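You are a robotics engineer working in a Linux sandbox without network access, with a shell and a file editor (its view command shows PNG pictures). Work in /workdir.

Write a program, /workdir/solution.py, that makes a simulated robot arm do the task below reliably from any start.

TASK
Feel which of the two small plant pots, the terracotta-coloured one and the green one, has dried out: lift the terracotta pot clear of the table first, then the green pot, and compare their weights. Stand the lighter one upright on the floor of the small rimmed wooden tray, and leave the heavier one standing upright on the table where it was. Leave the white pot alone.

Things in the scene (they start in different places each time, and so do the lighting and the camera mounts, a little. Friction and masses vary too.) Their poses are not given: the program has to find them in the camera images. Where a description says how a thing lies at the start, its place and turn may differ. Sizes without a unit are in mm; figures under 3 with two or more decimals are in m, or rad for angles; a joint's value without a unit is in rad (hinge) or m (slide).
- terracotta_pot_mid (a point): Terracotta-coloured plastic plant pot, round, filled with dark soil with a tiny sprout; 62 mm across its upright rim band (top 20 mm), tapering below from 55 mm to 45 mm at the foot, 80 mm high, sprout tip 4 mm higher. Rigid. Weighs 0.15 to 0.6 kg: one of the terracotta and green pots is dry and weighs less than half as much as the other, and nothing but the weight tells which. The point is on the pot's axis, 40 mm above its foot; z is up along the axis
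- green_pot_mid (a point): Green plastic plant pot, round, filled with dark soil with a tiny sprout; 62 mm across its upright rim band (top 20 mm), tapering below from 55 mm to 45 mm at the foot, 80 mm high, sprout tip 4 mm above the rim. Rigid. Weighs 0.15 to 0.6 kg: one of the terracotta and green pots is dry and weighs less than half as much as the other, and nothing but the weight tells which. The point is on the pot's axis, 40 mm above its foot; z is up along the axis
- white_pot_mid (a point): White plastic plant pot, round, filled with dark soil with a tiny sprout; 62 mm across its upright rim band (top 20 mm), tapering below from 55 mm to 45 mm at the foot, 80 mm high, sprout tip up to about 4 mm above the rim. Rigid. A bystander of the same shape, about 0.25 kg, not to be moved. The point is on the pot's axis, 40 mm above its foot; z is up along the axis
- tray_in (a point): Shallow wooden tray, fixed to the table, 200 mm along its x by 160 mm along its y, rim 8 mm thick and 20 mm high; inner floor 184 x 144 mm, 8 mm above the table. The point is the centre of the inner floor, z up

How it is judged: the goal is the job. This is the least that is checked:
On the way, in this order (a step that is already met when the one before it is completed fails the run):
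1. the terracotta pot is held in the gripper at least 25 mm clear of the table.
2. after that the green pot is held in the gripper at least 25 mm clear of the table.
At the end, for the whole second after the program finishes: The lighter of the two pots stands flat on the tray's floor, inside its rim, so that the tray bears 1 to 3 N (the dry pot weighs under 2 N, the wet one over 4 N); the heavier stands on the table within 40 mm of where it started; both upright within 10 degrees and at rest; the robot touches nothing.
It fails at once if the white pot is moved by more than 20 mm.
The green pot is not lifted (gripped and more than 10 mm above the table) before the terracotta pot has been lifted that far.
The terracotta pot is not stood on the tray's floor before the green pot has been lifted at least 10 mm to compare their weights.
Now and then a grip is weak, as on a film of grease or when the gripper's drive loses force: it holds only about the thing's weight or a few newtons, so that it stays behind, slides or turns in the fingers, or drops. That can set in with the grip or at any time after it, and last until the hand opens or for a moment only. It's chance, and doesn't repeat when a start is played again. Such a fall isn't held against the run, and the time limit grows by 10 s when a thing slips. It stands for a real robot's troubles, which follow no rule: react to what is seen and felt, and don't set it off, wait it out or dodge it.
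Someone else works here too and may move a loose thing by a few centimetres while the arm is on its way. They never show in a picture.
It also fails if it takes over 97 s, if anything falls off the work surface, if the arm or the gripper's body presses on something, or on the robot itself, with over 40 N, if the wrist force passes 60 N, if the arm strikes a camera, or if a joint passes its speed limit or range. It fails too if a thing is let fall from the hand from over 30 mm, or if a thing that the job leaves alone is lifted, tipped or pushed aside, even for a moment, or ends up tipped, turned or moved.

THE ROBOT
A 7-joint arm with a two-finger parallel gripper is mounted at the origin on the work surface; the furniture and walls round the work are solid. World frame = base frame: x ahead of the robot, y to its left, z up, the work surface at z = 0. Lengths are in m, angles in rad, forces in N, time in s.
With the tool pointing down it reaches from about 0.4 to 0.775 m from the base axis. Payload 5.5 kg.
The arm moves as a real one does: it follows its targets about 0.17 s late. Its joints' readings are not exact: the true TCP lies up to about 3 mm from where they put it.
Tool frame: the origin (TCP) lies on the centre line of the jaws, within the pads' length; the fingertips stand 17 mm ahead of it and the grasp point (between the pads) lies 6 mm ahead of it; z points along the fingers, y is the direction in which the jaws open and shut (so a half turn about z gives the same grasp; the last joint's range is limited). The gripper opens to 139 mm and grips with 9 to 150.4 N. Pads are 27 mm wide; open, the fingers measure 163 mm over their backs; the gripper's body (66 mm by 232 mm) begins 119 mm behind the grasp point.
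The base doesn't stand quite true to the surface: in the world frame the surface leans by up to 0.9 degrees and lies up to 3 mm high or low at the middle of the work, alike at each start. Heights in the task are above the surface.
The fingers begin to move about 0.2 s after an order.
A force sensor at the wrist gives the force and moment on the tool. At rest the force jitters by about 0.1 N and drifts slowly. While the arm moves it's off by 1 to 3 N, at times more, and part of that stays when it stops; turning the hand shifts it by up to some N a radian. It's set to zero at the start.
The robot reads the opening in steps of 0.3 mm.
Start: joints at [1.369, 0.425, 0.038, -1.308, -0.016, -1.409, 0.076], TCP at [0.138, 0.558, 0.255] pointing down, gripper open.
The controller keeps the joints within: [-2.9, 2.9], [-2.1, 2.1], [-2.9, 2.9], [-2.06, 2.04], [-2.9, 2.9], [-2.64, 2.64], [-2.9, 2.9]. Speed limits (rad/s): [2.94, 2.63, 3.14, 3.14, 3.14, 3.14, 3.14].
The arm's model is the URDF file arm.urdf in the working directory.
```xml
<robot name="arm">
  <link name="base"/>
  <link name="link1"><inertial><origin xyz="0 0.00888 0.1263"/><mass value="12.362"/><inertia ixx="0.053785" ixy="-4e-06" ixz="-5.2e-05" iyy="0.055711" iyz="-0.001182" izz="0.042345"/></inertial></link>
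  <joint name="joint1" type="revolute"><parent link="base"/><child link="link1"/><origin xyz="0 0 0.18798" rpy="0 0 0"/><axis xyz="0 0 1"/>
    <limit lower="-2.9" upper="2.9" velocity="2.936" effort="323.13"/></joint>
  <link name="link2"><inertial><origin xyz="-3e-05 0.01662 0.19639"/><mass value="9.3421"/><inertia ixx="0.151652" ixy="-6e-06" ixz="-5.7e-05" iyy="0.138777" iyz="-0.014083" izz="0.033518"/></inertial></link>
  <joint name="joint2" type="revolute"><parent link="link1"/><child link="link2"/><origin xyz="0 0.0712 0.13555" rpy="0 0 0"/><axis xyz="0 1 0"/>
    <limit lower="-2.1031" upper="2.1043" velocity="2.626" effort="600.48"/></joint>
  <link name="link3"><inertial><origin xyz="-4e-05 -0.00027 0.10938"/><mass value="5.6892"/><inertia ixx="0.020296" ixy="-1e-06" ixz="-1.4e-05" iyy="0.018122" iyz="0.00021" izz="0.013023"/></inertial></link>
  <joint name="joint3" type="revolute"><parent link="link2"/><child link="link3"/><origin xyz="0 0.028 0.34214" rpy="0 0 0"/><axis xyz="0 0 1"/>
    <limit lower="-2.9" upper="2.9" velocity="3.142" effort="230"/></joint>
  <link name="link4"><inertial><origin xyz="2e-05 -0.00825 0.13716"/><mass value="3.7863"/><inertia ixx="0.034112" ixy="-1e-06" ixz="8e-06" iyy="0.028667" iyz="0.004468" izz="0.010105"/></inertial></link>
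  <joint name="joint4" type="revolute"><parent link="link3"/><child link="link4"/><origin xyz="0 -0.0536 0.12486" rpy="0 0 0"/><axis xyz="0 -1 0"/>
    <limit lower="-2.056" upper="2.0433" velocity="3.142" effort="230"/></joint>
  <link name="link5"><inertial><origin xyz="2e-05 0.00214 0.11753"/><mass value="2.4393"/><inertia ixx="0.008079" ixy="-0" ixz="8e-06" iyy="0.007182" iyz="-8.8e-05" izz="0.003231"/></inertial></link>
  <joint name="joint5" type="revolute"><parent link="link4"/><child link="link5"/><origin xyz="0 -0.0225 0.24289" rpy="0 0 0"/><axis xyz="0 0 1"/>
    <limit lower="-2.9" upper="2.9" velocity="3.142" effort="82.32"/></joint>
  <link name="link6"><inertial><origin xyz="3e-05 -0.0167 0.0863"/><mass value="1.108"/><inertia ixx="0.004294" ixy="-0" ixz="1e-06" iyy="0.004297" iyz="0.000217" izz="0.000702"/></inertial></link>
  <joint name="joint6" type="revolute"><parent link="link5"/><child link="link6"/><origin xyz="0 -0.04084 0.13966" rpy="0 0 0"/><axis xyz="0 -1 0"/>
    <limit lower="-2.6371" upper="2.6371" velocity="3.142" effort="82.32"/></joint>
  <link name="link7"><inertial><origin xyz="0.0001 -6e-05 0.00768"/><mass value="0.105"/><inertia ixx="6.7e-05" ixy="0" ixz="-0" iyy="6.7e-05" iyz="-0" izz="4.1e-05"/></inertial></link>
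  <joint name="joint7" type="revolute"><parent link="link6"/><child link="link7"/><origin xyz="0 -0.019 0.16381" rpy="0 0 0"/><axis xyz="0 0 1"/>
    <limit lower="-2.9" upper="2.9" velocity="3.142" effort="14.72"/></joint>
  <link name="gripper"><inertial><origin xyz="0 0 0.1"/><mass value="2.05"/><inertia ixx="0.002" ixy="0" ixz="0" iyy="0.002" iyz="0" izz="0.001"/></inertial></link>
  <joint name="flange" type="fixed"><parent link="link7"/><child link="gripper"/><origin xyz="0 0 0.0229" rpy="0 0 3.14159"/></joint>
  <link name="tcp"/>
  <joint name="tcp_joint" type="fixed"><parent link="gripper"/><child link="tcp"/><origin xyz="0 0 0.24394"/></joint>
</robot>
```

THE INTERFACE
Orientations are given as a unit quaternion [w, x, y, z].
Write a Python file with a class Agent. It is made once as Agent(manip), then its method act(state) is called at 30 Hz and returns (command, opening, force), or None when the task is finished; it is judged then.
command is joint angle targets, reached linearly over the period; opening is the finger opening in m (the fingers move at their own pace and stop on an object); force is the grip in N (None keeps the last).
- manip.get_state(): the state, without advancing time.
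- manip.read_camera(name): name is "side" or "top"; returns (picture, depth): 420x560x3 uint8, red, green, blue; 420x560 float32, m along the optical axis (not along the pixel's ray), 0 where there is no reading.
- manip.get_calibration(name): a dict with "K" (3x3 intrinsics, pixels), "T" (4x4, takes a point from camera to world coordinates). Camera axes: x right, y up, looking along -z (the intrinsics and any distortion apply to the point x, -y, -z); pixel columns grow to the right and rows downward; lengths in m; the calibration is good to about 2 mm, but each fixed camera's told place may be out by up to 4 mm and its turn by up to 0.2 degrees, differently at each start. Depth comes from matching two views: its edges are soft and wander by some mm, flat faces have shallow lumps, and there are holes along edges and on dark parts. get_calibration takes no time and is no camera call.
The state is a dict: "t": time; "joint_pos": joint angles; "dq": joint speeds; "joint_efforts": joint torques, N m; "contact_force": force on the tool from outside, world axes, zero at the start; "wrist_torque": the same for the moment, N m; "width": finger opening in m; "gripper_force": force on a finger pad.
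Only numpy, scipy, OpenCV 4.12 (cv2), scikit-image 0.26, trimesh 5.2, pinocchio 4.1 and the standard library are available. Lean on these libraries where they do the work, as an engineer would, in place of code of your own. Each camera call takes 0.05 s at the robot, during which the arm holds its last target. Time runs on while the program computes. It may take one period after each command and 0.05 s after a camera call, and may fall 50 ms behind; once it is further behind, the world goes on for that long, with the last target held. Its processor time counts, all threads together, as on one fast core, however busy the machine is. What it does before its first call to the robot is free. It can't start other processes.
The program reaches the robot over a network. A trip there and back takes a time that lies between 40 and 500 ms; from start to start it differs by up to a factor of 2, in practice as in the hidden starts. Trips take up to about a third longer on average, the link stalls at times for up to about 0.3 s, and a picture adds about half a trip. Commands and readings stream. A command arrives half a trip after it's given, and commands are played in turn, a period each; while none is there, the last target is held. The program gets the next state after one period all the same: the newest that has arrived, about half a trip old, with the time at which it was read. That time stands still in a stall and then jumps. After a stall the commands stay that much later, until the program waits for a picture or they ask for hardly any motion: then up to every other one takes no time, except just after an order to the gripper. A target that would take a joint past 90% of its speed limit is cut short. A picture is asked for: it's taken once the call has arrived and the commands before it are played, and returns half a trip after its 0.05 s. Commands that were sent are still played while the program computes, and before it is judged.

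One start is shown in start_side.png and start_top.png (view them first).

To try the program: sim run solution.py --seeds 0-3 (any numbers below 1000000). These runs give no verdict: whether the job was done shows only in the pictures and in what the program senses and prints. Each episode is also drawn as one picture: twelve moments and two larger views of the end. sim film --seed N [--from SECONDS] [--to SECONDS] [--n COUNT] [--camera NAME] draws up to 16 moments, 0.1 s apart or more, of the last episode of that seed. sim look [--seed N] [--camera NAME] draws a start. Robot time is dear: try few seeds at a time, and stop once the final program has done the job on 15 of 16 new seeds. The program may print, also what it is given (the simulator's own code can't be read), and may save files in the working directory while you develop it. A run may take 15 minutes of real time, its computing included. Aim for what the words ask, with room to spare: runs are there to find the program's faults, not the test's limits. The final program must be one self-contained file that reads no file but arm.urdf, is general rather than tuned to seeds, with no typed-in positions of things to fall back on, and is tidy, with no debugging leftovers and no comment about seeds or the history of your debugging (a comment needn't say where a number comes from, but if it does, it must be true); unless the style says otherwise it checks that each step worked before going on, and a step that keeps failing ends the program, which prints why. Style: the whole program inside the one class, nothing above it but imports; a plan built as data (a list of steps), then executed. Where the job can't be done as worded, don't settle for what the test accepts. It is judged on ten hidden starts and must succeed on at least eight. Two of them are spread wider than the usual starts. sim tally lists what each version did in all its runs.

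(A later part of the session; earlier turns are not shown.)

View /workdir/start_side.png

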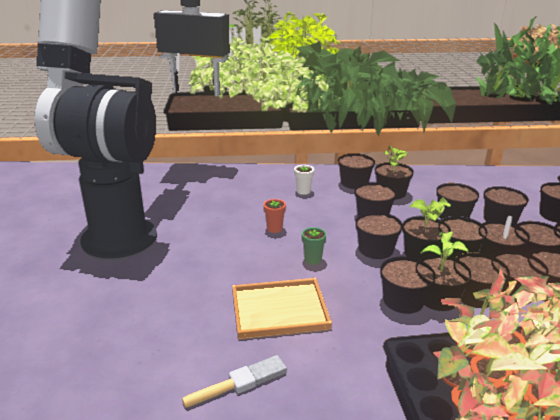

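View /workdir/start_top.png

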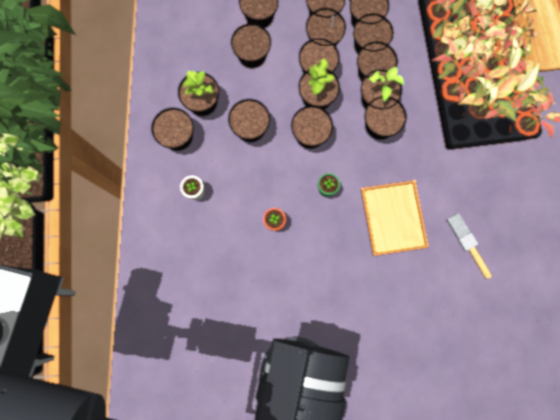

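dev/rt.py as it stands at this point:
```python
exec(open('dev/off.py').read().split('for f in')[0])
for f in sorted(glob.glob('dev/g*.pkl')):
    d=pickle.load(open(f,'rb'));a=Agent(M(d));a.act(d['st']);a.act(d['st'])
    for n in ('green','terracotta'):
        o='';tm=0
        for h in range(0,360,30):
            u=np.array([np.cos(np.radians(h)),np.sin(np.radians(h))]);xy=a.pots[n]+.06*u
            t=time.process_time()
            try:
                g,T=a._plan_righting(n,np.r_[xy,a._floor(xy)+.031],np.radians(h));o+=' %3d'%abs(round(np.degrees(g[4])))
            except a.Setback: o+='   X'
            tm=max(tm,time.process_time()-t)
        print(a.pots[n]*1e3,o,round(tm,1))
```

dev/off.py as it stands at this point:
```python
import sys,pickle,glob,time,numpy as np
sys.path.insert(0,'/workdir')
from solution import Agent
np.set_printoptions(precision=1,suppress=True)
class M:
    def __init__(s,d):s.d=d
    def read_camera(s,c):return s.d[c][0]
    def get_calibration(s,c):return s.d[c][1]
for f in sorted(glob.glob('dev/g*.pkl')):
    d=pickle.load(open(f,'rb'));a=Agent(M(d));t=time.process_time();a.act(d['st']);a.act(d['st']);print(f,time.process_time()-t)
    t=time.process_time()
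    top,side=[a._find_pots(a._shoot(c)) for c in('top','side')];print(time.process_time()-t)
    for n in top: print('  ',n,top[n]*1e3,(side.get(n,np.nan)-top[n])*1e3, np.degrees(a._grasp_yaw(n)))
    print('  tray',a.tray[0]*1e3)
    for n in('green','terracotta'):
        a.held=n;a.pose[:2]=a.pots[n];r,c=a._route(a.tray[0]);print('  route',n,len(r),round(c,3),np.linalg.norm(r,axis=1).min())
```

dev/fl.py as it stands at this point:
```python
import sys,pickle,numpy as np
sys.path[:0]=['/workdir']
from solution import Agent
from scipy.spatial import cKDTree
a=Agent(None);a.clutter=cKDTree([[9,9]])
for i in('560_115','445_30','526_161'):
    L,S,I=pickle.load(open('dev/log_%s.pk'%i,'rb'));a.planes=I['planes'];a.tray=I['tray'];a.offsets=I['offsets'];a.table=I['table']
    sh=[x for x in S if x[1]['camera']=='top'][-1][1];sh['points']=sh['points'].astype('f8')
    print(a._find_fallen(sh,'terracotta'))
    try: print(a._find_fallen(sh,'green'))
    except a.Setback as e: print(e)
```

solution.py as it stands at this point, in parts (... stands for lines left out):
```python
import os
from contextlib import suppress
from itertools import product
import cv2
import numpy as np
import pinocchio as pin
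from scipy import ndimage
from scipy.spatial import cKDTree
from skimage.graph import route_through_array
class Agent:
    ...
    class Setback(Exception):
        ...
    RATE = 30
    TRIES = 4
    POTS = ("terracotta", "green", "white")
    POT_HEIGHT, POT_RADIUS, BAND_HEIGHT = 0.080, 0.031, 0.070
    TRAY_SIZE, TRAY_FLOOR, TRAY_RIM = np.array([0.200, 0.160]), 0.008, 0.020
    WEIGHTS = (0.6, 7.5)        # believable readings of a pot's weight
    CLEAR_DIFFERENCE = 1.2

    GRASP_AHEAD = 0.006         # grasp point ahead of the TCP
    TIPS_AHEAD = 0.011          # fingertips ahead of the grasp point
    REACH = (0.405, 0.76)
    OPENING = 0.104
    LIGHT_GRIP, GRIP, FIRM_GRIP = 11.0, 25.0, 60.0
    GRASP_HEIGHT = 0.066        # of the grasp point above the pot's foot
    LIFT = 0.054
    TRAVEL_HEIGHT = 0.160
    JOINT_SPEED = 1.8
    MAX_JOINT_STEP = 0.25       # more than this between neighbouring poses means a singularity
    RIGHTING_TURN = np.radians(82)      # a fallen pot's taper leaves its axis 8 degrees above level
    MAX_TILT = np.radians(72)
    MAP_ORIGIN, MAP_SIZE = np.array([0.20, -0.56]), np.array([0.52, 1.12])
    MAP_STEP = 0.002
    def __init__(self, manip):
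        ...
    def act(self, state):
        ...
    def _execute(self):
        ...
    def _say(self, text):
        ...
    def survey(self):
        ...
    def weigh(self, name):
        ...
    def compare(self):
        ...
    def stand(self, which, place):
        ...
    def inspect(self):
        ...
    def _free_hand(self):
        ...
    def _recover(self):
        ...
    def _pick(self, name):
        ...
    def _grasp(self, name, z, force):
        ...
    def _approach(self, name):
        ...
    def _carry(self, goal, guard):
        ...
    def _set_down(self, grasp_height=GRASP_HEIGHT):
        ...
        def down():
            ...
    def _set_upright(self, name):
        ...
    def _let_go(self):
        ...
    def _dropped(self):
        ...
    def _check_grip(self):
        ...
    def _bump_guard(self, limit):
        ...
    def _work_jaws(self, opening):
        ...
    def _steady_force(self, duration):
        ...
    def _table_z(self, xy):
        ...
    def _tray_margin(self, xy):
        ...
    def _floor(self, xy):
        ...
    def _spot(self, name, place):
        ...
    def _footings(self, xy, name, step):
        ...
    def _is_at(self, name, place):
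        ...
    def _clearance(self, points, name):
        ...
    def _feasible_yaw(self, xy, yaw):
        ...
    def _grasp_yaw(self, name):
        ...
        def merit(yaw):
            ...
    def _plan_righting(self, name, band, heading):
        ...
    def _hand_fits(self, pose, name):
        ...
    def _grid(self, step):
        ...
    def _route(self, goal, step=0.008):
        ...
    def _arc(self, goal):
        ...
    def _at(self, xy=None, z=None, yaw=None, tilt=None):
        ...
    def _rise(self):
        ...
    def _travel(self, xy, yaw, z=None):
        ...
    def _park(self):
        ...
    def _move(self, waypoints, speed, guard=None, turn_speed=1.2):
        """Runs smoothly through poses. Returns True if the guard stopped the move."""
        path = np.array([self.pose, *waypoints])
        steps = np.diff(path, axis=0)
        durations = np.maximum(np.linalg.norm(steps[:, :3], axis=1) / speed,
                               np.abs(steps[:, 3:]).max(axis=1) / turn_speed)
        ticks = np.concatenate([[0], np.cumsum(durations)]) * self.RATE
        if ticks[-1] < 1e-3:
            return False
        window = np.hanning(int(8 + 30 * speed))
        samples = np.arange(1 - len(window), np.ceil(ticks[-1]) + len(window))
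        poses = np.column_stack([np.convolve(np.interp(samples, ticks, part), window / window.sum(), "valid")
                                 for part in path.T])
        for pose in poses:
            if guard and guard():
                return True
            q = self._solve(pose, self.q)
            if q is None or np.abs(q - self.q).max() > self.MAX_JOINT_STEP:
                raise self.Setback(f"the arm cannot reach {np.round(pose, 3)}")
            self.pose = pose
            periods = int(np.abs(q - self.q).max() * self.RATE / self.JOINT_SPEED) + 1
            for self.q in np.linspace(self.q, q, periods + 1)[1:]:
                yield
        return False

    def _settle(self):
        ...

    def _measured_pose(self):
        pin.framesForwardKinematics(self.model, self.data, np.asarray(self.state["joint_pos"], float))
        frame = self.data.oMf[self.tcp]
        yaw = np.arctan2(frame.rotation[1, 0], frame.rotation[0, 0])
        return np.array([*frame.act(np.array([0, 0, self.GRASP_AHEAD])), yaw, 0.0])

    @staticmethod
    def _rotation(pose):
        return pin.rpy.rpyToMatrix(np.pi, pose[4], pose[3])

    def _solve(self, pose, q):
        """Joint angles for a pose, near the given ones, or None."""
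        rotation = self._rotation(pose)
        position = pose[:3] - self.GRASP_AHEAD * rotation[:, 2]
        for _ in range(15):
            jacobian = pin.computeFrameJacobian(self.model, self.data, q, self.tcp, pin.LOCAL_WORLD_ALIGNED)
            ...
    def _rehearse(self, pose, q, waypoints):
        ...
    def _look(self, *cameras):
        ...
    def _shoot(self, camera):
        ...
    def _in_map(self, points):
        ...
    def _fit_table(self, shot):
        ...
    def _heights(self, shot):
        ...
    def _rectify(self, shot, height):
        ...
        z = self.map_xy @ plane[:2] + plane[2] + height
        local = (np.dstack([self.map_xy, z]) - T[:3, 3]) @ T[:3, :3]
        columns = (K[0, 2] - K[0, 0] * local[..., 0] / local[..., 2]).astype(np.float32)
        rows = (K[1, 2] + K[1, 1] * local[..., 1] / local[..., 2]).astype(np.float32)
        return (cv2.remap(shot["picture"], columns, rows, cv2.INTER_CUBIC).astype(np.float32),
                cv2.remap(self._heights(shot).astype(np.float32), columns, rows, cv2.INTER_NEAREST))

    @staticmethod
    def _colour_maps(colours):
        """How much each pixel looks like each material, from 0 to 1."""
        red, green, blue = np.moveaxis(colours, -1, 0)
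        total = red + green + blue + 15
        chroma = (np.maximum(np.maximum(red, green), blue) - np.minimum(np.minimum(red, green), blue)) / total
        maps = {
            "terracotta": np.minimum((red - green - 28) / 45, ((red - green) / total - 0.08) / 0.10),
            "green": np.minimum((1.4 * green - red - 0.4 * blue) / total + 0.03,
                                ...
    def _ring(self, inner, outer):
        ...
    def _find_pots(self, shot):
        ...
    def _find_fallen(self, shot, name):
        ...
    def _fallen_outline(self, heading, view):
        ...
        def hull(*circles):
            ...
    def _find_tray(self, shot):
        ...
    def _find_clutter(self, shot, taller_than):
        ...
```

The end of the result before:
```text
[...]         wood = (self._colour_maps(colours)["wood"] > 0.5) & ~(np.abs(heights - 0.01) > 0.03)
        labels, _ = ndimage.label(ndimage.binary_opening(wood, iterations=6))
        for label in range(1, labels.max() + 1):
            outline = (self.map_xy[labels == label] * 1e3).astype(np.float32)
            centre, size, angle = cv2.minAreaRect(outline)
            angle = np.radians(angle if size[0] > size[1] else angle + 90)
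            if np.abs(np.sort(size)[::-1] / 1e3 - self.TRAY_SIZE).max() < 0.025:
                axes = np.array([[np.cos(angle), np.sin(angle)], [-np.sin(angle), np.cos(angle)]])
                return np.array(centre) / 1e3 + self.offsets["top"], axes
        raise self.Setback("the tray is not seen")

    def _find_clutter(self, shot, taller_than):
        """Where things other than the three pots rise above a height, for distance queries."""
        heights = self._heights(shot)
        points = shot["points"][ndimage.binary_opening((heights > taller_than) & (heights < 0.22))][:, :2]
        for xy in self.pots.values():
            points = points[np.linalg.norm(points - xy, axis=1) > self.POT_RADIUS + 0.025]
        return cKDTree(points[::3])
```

```bash
cd /workdir; cat > dev/re.txt <<'E'
exec(open('dev/off.py').read().split('for f in')[0])
d=pickle.load(open(sorted(glob.glob('dev/g*.pkl'))[0],'rb'));a=Agent(M(d));a.act(d['st']);a.act(d['st'])
for z in(.05,.066,.12,.16):
    W=[a._at(xy) for xy in a._arc(np.array([.5,0]))]+[np.array([.5,0,z,1.5,0])]
    q=a._rehearse(a.pose,a.q,W);r=.5
    while q is not None and r>.3:
        q0=q;r-=.002;q=a._solve(np.array([r,0,z,1.5,0]),q)
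    r2=.5;q=a._rehearse(a.pose,a.q,W)
    while q is not None:
        r2+=.002;q=a._solve(np.array([r2,0,z,1.5,0]),q)
    print(z,r,r2,q0*100)
E
python dev/re.txt
python - <<'E'
s=open('solution.py').read()
def sub(a,b):
    global s
    assert s.count(a)==1,a
    s=s.replace(a,b)
sub('''    @staticmethod
    def _rotation(pose):
        return pin.rpy.rpyToMatrix(np.pi, pose[4], pose[3])
''','''    def _rotation(self, pose):
        """The hand's orientation. Close to the base it leans outward a little, to spare the elbow."""
        radius = np.hypot(pose[0], pose[1])
        lean = np.clip((self.LEAN_INSIDE - radius) / self.WRIST_BACK, 0, 0.12)
        tangent = np.array([-pose[1], pose[0], 0]) / radius
        return pin.exp3(lean * tangent) @ pin.rpy.rpyToMatrix(np.pi, pose[4], pose[3])
''')
sub('    REACH = (0.405, 0.76)\n','    WRIST_BACK = 0.437          # wrist behind the grasp point\n    REACH = (0.405, 0.76)\n    LEAN_INSIDE = 0.425\n')
sub('''            for self.q in np.linspace(self.q, q, periods + 1)[1:]:
''','''            for between in np.linspace(self.q, q, periods + 1)[1:]:
                self.q = between
''')
open('solution.py','w').write(s)
E
python dev/re.txt
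```

```text
0.05 0.3899999999999999 0.8560000000000003 [  32.8   37.4  -28.7 -203.5   15.2  -75.2 -155.2]
0.066 0.3819999999999999 0.8540000000000003 [  34.7   33.4  -30.2 -203.6   13.8  -78.9 -153.7]
0.12 0.35399999999999987 0.8400000000000003 [  40.2   19.1  -33.  -203.6    7.7  -92.6 -146.9]
0.16 0.32799999999999985 0.8280000000000003 [  44.     7.2  -33.3 -203.6    2.7 -103.8 -140.5]
0.05 0.33999999999999986 0.8560000000000003 [  32.2   38.3  -28.2 -203.5   14.6  -86.4 -154.8]
0.066 0.33199999999999985 0.8540000000000003 [  34.    34.2  -29.6 -203.6   13.3  -90.1 -153.5]
0.12 0.3039999999999998 0.8400000000000003 [  39.3   19.9  -32.3 -203.6    8.3 -103.8 -147.4]
0.16 0.2999999999999998 0.8280000000000003 [  40.5   12.9  -32.  -198.6    5.5 -115.3 -144.1]
```

```bash
cd /workdir; sed -i 's/LEAN_INSIDE = 0.425/LEAN_INSIDE = 0.40/' solution.py; python dev/re.txt; sim run solution.py --seeds 100-107
```

```text
0.05 0.33999999999999986 0.8560000000000003 [  32.3   38.3  -28.3 -203.5   14.6  -86.4 -154.9]
0.066 0.33199999999999985 0.8540000000000003 [  34.1   34.2  -29.6 -203.6   13.4  -90.1 -153.5]
0.12 0.3039999999999998 0.8400000000000003 [  39.4   19.9  -32.3 -203.6    8.3 -103.8 -147.4]
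0.16 0.2999999999999998 0.8280000000000003 [  40.6   12.9  -32.2 -198.6    5.6 -115.3 -144.1]
seed 100: ran (57.26 s, 0.12 s of it while the program computed)
  peaks (forces smoothed over 0.04 s; joint_speed as a share of its limit): {'wrist_N': 14.44, 'joint_speed': 0.26}
  printed:
    [ 10.2 s] the terracotta pot weighs 1.98 N
    [ 26.1 s] the green pot weighs 5.29 N
    [ 26.1 s] the terracotta pot is the dry one
    [ 55.9 s] done
seed 101: ran (38.93 s, 0.11 s of it while the program computed)
  peaks (forces smoothed over 0.04 s; joint_speed as a share of its limit): {'wrist_N': 13.49, 'joint_speed': 0.28}
  printed:
    [ 10.3 s] the terracotta pot weighs 4.91 N
    [ 25.9 s] the green pot weighs 2.11 N
    [ 25.9 s] the green pot is the dry one
    [ 37.6 s] done
seed 102: ran (42.98 s, 0.15 s of it while the program computed)
  peaks (forces smoothed over 0.04 s; joint_speed as a share of its limit): {'wrist_N': 13.52, 'joint_speed': 0.28}
  printed:
    [ 10.3 s] the terracotta pot weighs 4.81 N
    [ 27.1 s] the green pot weighs 1.77 N
    [ 27.1 s] the green pot is the dry one
    [ 41.6 s] done
seed 103: ran (56.68 s, 0.28 s of it while the program computed)
  peaks (forces smoothed over 0.04 s; joint_speed as a share of its limit): {'wrist_N': 20.32, 'joint_speed': 0.26}
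  printed:
    [ 10.8 s] the terracotta pot weighs 1.78 N
    [ 27.2 s] the green pot weighs 4.74 N
    [ 27.2 s] the terracotta pot is the dry one
    [ 55.3 s] done
seed 104: ran (52.19 s, 0.22 s of it while the program computed)
  peaks (forces smoothed over 0.04 s; joint_speed as a share of its limit): {'wrist_N': 15.91, 'joint_speed': 0.44}
  printed:
    [  9.9 s] the terracotta pot weighs 2.03 N
    [ 26.0 s] the green pot weighs 4.93 N
    [ 26.0 s] the terracotta pot is the dry one
    [ 50.8 s] done
seed 105: ran (39.01 s, 0.05 s of it while the program computed)
  peaks (forces smoothed over 0.04 s; joint_speed as a share of its limit): {'wrist_N': 16.7, 'joint_speed': 0.21}
  printed:
    [ 10.1 s] the terracotta pot weighs 4.63 N
    [ 25.2 s] the green pot weighs 1.84 N
    [ 25.2 s] the green pot is the dry one
    [ 37.6 s] done
seed 106: ran (40.88 s)
  peaks (forces smoothed over 0.04 s; joint_speed as a share of its limit): {'wrist_N': 14.06, 'joint_speed': 0.28}
  printed:
    [ 10.2 s] the terracotta pot weighs 4.54 N
    [ 26.3 s] the green pot weighs 1.62 N
    [ 26.3 s] the green pot is the dry one
    [ 39.5 s] done
seed 107: ran (54.41 s, 0.06 s of it while the program computed)
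  peaks (forces smoothed over 0.04 s; joint_speed as a share of its limit): {'wrist_N': 18.36, 'joint_speed': 0.26}
  printed:
    [ 10.3 s] the terracotta pot weighs 2.18 N
    [ 26.4 s] the green pot weighs 5.20 N
    [ 26.4 s] the terracotta pot is the dry one
    [ 53.0 s] done
seed 100 drawn, picture: /workdir/pics/film_36_100.png
seed 101 drawn, picture: /workdir/pics/film_36_101.png
seed 102 drawn, picture: /workdir/pics/film_36_102.png
seed 103 drawn, picture: /workdir/pics/film_36_103.png
seed 104 drawn, picture: /workdir/pics/film_36_104.png
seed 105 drawn, picture: /workdir/pics/film_36_105.png
seed 106 drawn, picture: /workdir/pics/film_36_106.png
seed 107 drawn, picture: /workdir/pics/film_36_107.png
8 run
```

```bash
cd /workdir; cat > dev/drop.txt <<'E'

_B2=Agent
class Agent(_B2):
    LIFT=0.027
    def __init__(s,m):
        super().__init__(m); s.n=0; s.k=0; s.done2=False; s.first=True
    def _pick(s,name):
        s.LIFT=0.054 if not s.roles and name=='terracotta' else 0.027
        yield from super()._pick(name)
    def act(s,st):
        if s.k>0 and s.held:
            st=dict(st,gripper_force=25.0)
        r=super().act(st)
        if r is None: return r
        if s.first and s.held and s.pose[2]>s._floor(s.pose[:2])+s.GRASP_HEIGHT+.0005: s.first=False; s.k=40; s.o=18; s._say('SIM stay behind')
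        if not s.done2 and s.roles and s.held==s.roles['lighter'] and s._tray_margin(s.pose[:2])>0.0: s.done2=True; s.k=40; s.o=8; s._say('SIM drop')
        if s.k>0:
            s.k-=1; s.o-=1
            if s.o>0: return r[0],0.08,r[2]
        return r
E
(cat solution.py; echo VERB=1; cat dev/wrap.txt dev/drop.txt) > try2.py; sim run try2.py --seeds 105-106
sed -e "s/s.plan=.*/s.plan=[(s.survey,),(s.weigh,'terracotta'),(s.stand,'terracotta','home'),(s.knock,),(s.weigh,'green'),(s.stand,'green','home')]/" -e "/s.plan=/!s/'terracotta'/'green'/g" dev/top.txt > dev/top2.txt
(cat solution.py; echo VERB=0; cat dev/wrap.txt dev/top2.txt) > try3.py; sim run try3.py --seeds 10
```

```text
seed 105: ran (80.5 s, 0.26 s of it while the program computed)
  peaks (forces smoothed over 0.04 s; joint_speed as a share of its limit): {'wrist_N': 20.38, 'joint_speed': 0.44}
  printed:
    [  3.3 s]   look z=0.155 {'t': [0, -2], 'g': [0, 0], 'w': [0, 0]}
    [  4.6 s]   look z=0.104 {'t': [0, 0], 'g': [0, 0], 'w': [0, 0]}
    [  8.2 s] SIM stay behind
    [  9.2 s] weigh terracotta: the terracotta pot slipped out of the fingers
    [ 11.7 s]   look z=0.155 {'t': [560, 133], 'g': [0, 0], 'w': [0, 0]}
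    [ 12.6 s]   look z=0.155 {'t': [0, 0], 'g': [0, 0], 'w': [0, 0]}
    [ 14.0 s]   look z=0.104 {'t': [0, 0], 'g': [0, 0], 'w': [0, 0]}
    [ 19.6 s] the terracotta pot weighs 4.79 N
    [ 26.4 s]   look z=0.155 {'t': [562, 133], 'g': [0, 0], 'w': [0, 0]}
    [ 28.2 s]   look z=0.157 {'t': [0, 1], 'g': [0, -2], 'w': [0, 0]}
    [ 29.6 s]   look z=0.106 {'t': [0, 0], 'g': [0, 0], 'w': [0, 0]}
    [ 34.6 s] the green pot weighs 1.76 N
    [ 34.6 s] the green pot is the dry one
    [ 34.8 s]   look z=0.090 {'t': [-1, 0], 'w': [0, 0]}
    [ 37.0 s] SIM drop
    [ 37.7 s] stand lighter tray: the green pot slipped out of the fingers
    [ 40.4 s]   look z=0.155 {'t': [1, 0], 'w': [0, 0]}
    [ 42.9 s]   look z=0.249 {'t': [0, 0], 'w': [0, 0]}
    [ 42.9 s] the green pot has fallen over
    [ 60.0 s]   look z=0.154 {'t': [-1, -1], 'g': [461, 267], 'w': [0, 0]}
    [ 63.0 s]   look z=0.154 {'t': [1, 1], 'g': [0, -1], 'w': [0, 0]}
    [ 64.3 s]   look z=0.111 {'t': [0, 0], 'g': [0, -1], 'w': [0, 0]}
    [ 69.0 s]   look z=0.095 {'t': [0, 0], 'w': [0, 0]}
    [ 76.5 s]   look z=0.155 {'t': [0, 0], 'g': [406, 238], 'w': [0, 0]}
    [ 79.1 s]   look z=0.249 {'t': [562, 134], 'g': [406, 241], 'w': [0, 0]}
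    [ 79.1 s] done
    log 559_134
seed 106: ran (47.47 s)
  peaks (forces smoothed over 0.04 s; joint_speed as a share of its limit): {'wrist_N': 23.93, 'joint_speed': 0.28}
  printed:
    [  3.1 s]   look z=0.153 {'t': [0, 3], 'g': [0, 0], 'w': [1, -1]}
    [  4.7 s]   look z=0.102 {'t': [0, 0], 'g': [0, 0], 'w': [0, 0]}
    [  8.2 s] SIM stay behind
    [  9.2 s] weigh terracotta: the terracotta pot slipped out of the fingers
    [ 11.6 s]   look z=0.153 {'t': [413, 127], 'g': [0, 0], 'w': [0, 0]}
    [ 12.6 s]   look z=0.153 {'t': [0, 0], 'g': [0, 0], 'w': [0, 0]}
    [ 13.9 s]   look z=0.102 {'t': [0, 0], 'g': [0, 0], 'w': [0, 0]}
    [ 19.3 s] the terracotta pot weighs 4.39 N
    [ 19.5 s]   look z=0.113 {'g': [0, 0], 'w': [0, 0]}
    [ 27.2 s]   look z=0.153 {'t': [415, 128], 'g': [0, 0], 'w': [0, 0]}
    [ 29.3 s]   look z=0.154 {'t': [0, 0], 'g': [0, 0], 'w': [0, 0]}
    [ 30.6 s]   look z=0.103 {'t': [0, 0], 'g': [0, 0], 'w': [0, 0]}
    [ 35.7 s] the green pot weighs 1.61 N
    [ 35.7 s] the green pot is the dry one
    [ 35.9 s]   look z=0.087 {'t': [0, 0], 'w': [0, 0]}
    [ 38.5 s] SIM drop
    [ 43.9 s]   look z=0.150 {'t': [0, 0], 'g': [390, 377], 'w': [0, 0]}
    [ 46.1 s]   look z=0.249 {'t': [415, 125], 'g': [391, 374], 'w': [-1, 1]}
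    [ 46.1 s] done
    log 415_127
seed 105 drawn, picture: /workdir/pics/film_38_105.png
seed 106 drawn, picture: /workdir/pics/film_38_106.png
2 run
seed 10: ran (77.32 s, 0.25 s of it while the program computed)
  peaks (forces smoothed over 0.04 s; joint_speed as a share of its limit): {'wrist_N': 13.95, 'joint_speed': 0.48}
  printed:
    [ 11.4 s] the terracotta pot weighs 4.48 N
    knock heading -47.01261406358012
    [ 33.9 s] weigh green: the green pot is not seen standing
    [ 38.0 s] the green pot has fallen over
    ('green', array([0.45114908, 0.08983434, 0.03222964]), np.float64(5.497787143782138))
    (array([ 0.45114908,  0.08983434,  0.03222964, -0.78539816,  0.6981317 ]), [array([ 0.45114908,  0.08983434,  0.15938588, -0.78539816,  0.6981317 ]), array([ 0.45114908,  0.08983434,  0.15938588, -0.78539816,  0.6981317 ]), array([ 0.45114908,  0.08983434,  0.15938588, -0.78539816, -0.73303829])])
    [ 67.8 s] the green pot weighs 2.09 N
    [ 75.9 s] done
    log 554_-33
seed 10 drawn, picture: /workdir/pics/film_39_10.png
1 run
```

View /workdir/pics/film_38_105.png

```bash
cd /workdir; sim run solution.py --seeds 108-115
```

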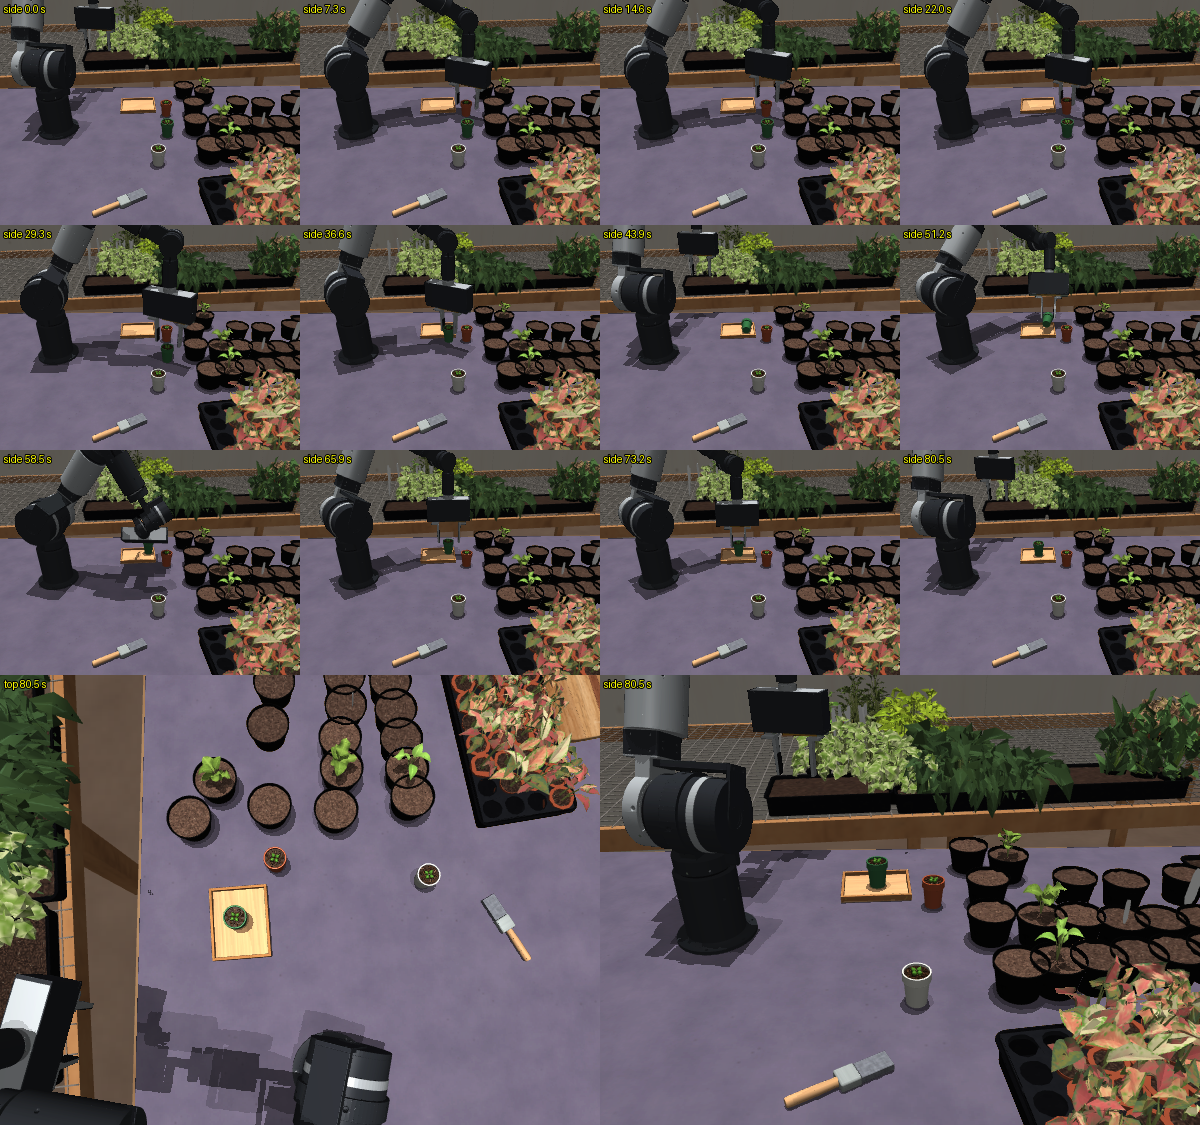

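```text
seed 108: ran (55.47 s, 0.11 s of it while the program computed)
  peaks (forces smoothed over 0.04 s; joint_speed as a share of its limit): {'wrist_N': 14.8, 'joint_speed': 0.27}
  printed:
    [ 10.2 s] the terracotta pot weighs 2.14 N
    [ 26.4 s] the green pot weighs 4.82 N
    [ 26.4 s] the terracotta pot is the dry one
    [ 54.1 s] done
seed 109: ran (55.7 s, 0.07 s of it while the program computed)
  peaks (forces smoothed over 0.04 s; joint_speed as a share of its limit): {'wrist_N': 11.65, 'joint_speed': 0.24}
  printed:
    [ 10.5 s] the terracotta pot weighs 2.15 N
    [ 26.1 s] the green pot weighs 4.45 N
    [ 26.1 s] the terracotta pot is the dry one
    [ 54.3 s] done
seed 110: ran (56.23 s, 0.24 s of it while the program computed)
  peaks (forces smoothed over 0.04 s; joint_speed as a share of its limit): {'wrist_N': 18.97, 'joint_speed': 0.26}
  printed:
    [ 10.1 s] the terracotta pot weighs 1.82 N
    [ 24.5 s] the green pot weighs 5.03 N
    [ 24.5 s] the terracotta pot is the dry one
    [ 54.9 s] done
seed 111: ran (41.33 s, 0.12 s of it while the program computed)
  peaks (forces smoothed over 0.04 s; joint_speed as a share of its limit): {'wrist_N': 9.49, 'joint_speed': 0.52}
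  printed:
    [ 10.6 s] the terracotta pot weighs 4.98 N
    [ 26.8 s] the green pot weighs 2.08 N
    [ 26.8 s] the green pot is the dry one
    [ 40.0 s] done
seed 112: ran (53.94 s, 0.17 s of it while the program computed)
  peaks (forces smoothed over 0.04 s; joint_speed as a share of its limit): {'wrist_N': 20.77, 'joint_speed': 0.27}
  printed:
    [ 10.1 s] the terracotta pot weighs 1.80 N
    [ 25.9 s] the green pot weighs 4.56 N
    [ 25.9 s] the terracotta pot is the dry one
    [ 52.6 s] done
seed 113: ran (38.43 s)
  peaks (forces smoothed over 0.04 s; joint_speed as a share of its limit): {'wrist_N': 17.54, 'joint_speed': 0.28}
  printed:
    [ 10.1 s] the terracotta pot weighs 4.61 N
    [ 25.2 s] the green pot weighs 1.67 N
    [ 25.2 s] the green pot is the dry one
    [ 37.0 s] done
seed 114: ran (40.71 s, 0.05 s of it while the program computed)
  peaks (forces smoothed over 0.04 s; joint_speed as a share of its limit): {'wrist_N': 16.44, 'joint_speed': 0.34}
  printed:
    [ 10.5 s] the terracotta pot weighs 4.70 N
    [ 26.4 s] the green pot weighs 1.81 N
    [ 26.4 s] the green pot is the dry one
    [ 39.4 s] done
seed 115: ran (41.99 s, 0.29 s of it while the program computed)
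  peaks (forces smoothed over 0.04 s; joint_speed as a share of its limit): {'wrist_N': 10.9, 'joint_speed': 0.26}
  printed:
    [ 11.1 s] the terracotta pot weighs 4.31 N
    [ 27.1 s] the green pot weighs 2.02 N
    [ 27.1 s] the green pot is the dry one
    [ 40.6 s] done
seed 108 drawn, picture: /workdir/pics/film_47_108.png
seed 109 drawn, picture: /workdir/pics/film_47_109.png
seed 110 drawn, picture: /workdir/pics/film_47_110.png
seed 111 drawn, picture: /workdir/pics/film_47_111.png
seed 112 drawn, picture: /workdir/pics/film_47_112.png
seed 113 drawn, picture: /workdir/pics/film_47_113.png
seed 114 drawn, picture: /workdir/pics/film_47_114.png
seed 115 drawn, picture: /workdir/pics/film_47_115.png
8 run
```

```bash
cd /workdir; python - <<'E'
import cv2,glob,numpy as np
T=[]
for s in range(100,116):
    im=cv2.imread([f for f in glob.glob(f'pics/film_*_{s}.png') if '_36_' in f or '_47_' in f][0])
    a=cv2.resize(im[60:180,100:220],(240,240));b=im[800:1040,800:1040]
    t=np.hstack([a,b]).copy();cv2.putText(t,str(s),(5,230),0,.7,(0,255,255),2);T.append(t)
cv2.imwrite('dev/z.png',np.vstack([np.hstack(T[i:i+4]) for i in range(0,16,4)]))
E
sim tally; grep -nE "dbg|seed|VERB" solution.py; rm -f try*.py; python -m pyflakes solution.py 2>&1 | head -3
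```

View /workdir/dev/z.png

```text
version 1, dev/grab.py: 6 runs, on seeds 0-5; peak wrist force 0 N, highest fall 0 mm, largest shift of a thing to be left alone 0 mm
version 2, try.py: 2 runs, on seeds 0-1; peak wrist force 60 N, highest fall 0 mm, largest shift of a thing to be left alone 153 mm
version 3, try.py: 6 runs, on seeds 0,2-6; peak wrist force 25 N, highest fall 1 mm, largest shift of a thing to be left alone 574 mm
version 4, try2.py: 3 runs, on seeds 1-3; peak wrist force 15 N, highest fall 0 mm, largest shift of a thing to be left alone 36 mm
version 5, try2.py: 3 runs, on seeds 0-2; peak wrist force 24 N, highest fall 5 mm, largest shift of a thing to be left alone 4 mm
version 6, try.py: 8 runs, on seeds 10-17; peak wrist force 21 N, highest fall 0 mm, largest shift of a thing to be left alone 562 mm
version 7, solution.py as it stands: 16 runs, on seeds 100-115; peak wrist force 21 N, highest fall 1 mm, largest shift of a thing to be left alone 405 mm
version 8, try2.py: 2 runs, on seeds 105-106; peak wrist force 24 N, highest fall 4 mm, largest shift of a thing to be left alone 387 mm
version 9, try3.py: 1 runs, on seeds 10; peak wrist force 14 N, highest fall 3 mm, largest shift of a thing to be left alone 2 mm
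```

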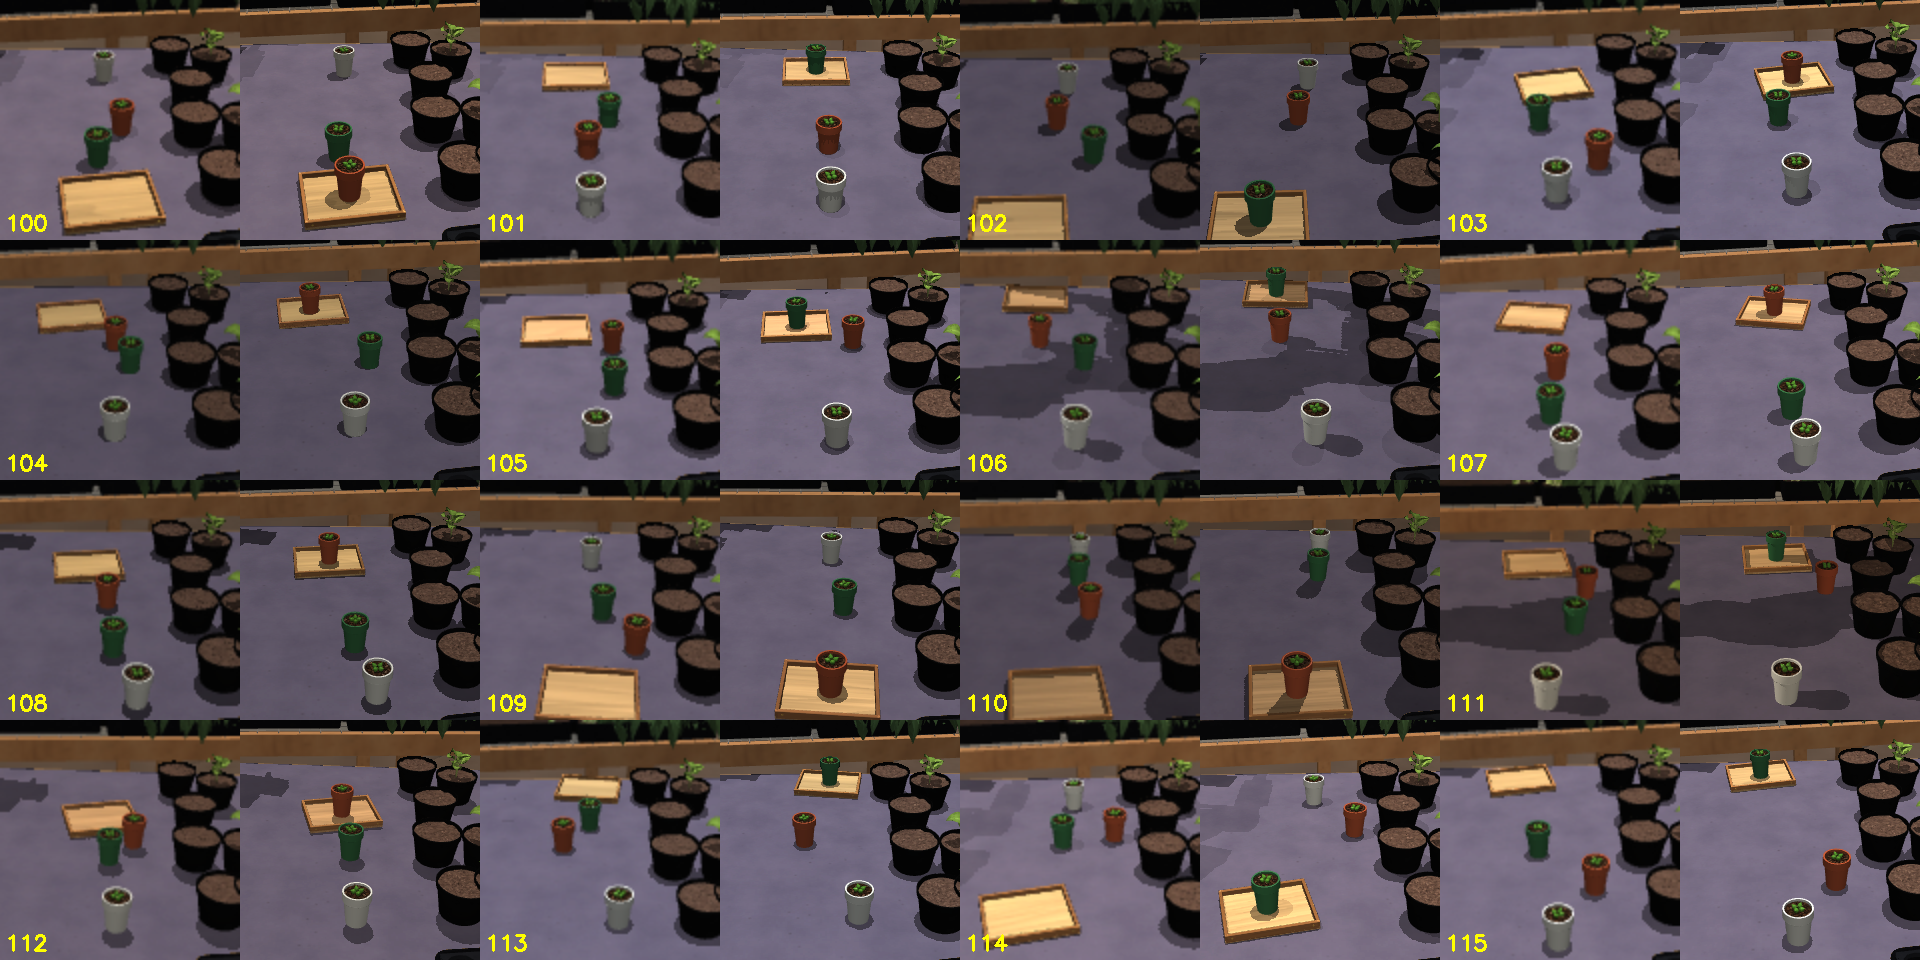

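```bash
cd /workdir; cat > dev/sh.py <<'E'
import sys,pickle,numpy as np
sys.path[:0]=['/workdir']
from solution import Agent
a=Agent(None)
for v,ids in(('v3 (tally 574)','514_14 420_-172 459_-91 453_-28 526_162'),('v4 (tally 36)','465_60 500_180 440_1'),('v6 (tally 562)','563_-14 470_-160 436_-118 408_-159 445_-94 485_-151 578_69 554_-32'),('v8 (tally 387)','559_134 415_127')):
    m={}
    for i in ids.split():
        L,S,I=pickle.load(open('dev/log_%s.pk'%i,'rb'));a.planes=I['planes'];a.tray=I['tray']
        c='side' if 'v4' in v else 'top'
        T=[x[1] for x in S if x[1]['camera']==c]
        p,q=[a._find_pots({**t,'points':t['points'].astype('f8')}) for t in(T[0],T[-1])]
        for n in q: m[n]=max(m.get(n,0),round(1e3*np.linalg.norm(q[n]-p[n])))
    print(v,m)
E
python dev/sh.py; rm -rf __pycache__
```

```text
v3 (tally 574) {'terracotta': 457, 'green': 574, 'white': 0}
v4 (tally 36) {'terracotta': 36, 'white': 0, 'green': 2}
v6 (tally 562) {'terracotta': 560, 'green': 336, 'white': 0}
v8 (tally 387) {'terracotta': 3, 'green': 385, 'white': 0}
```

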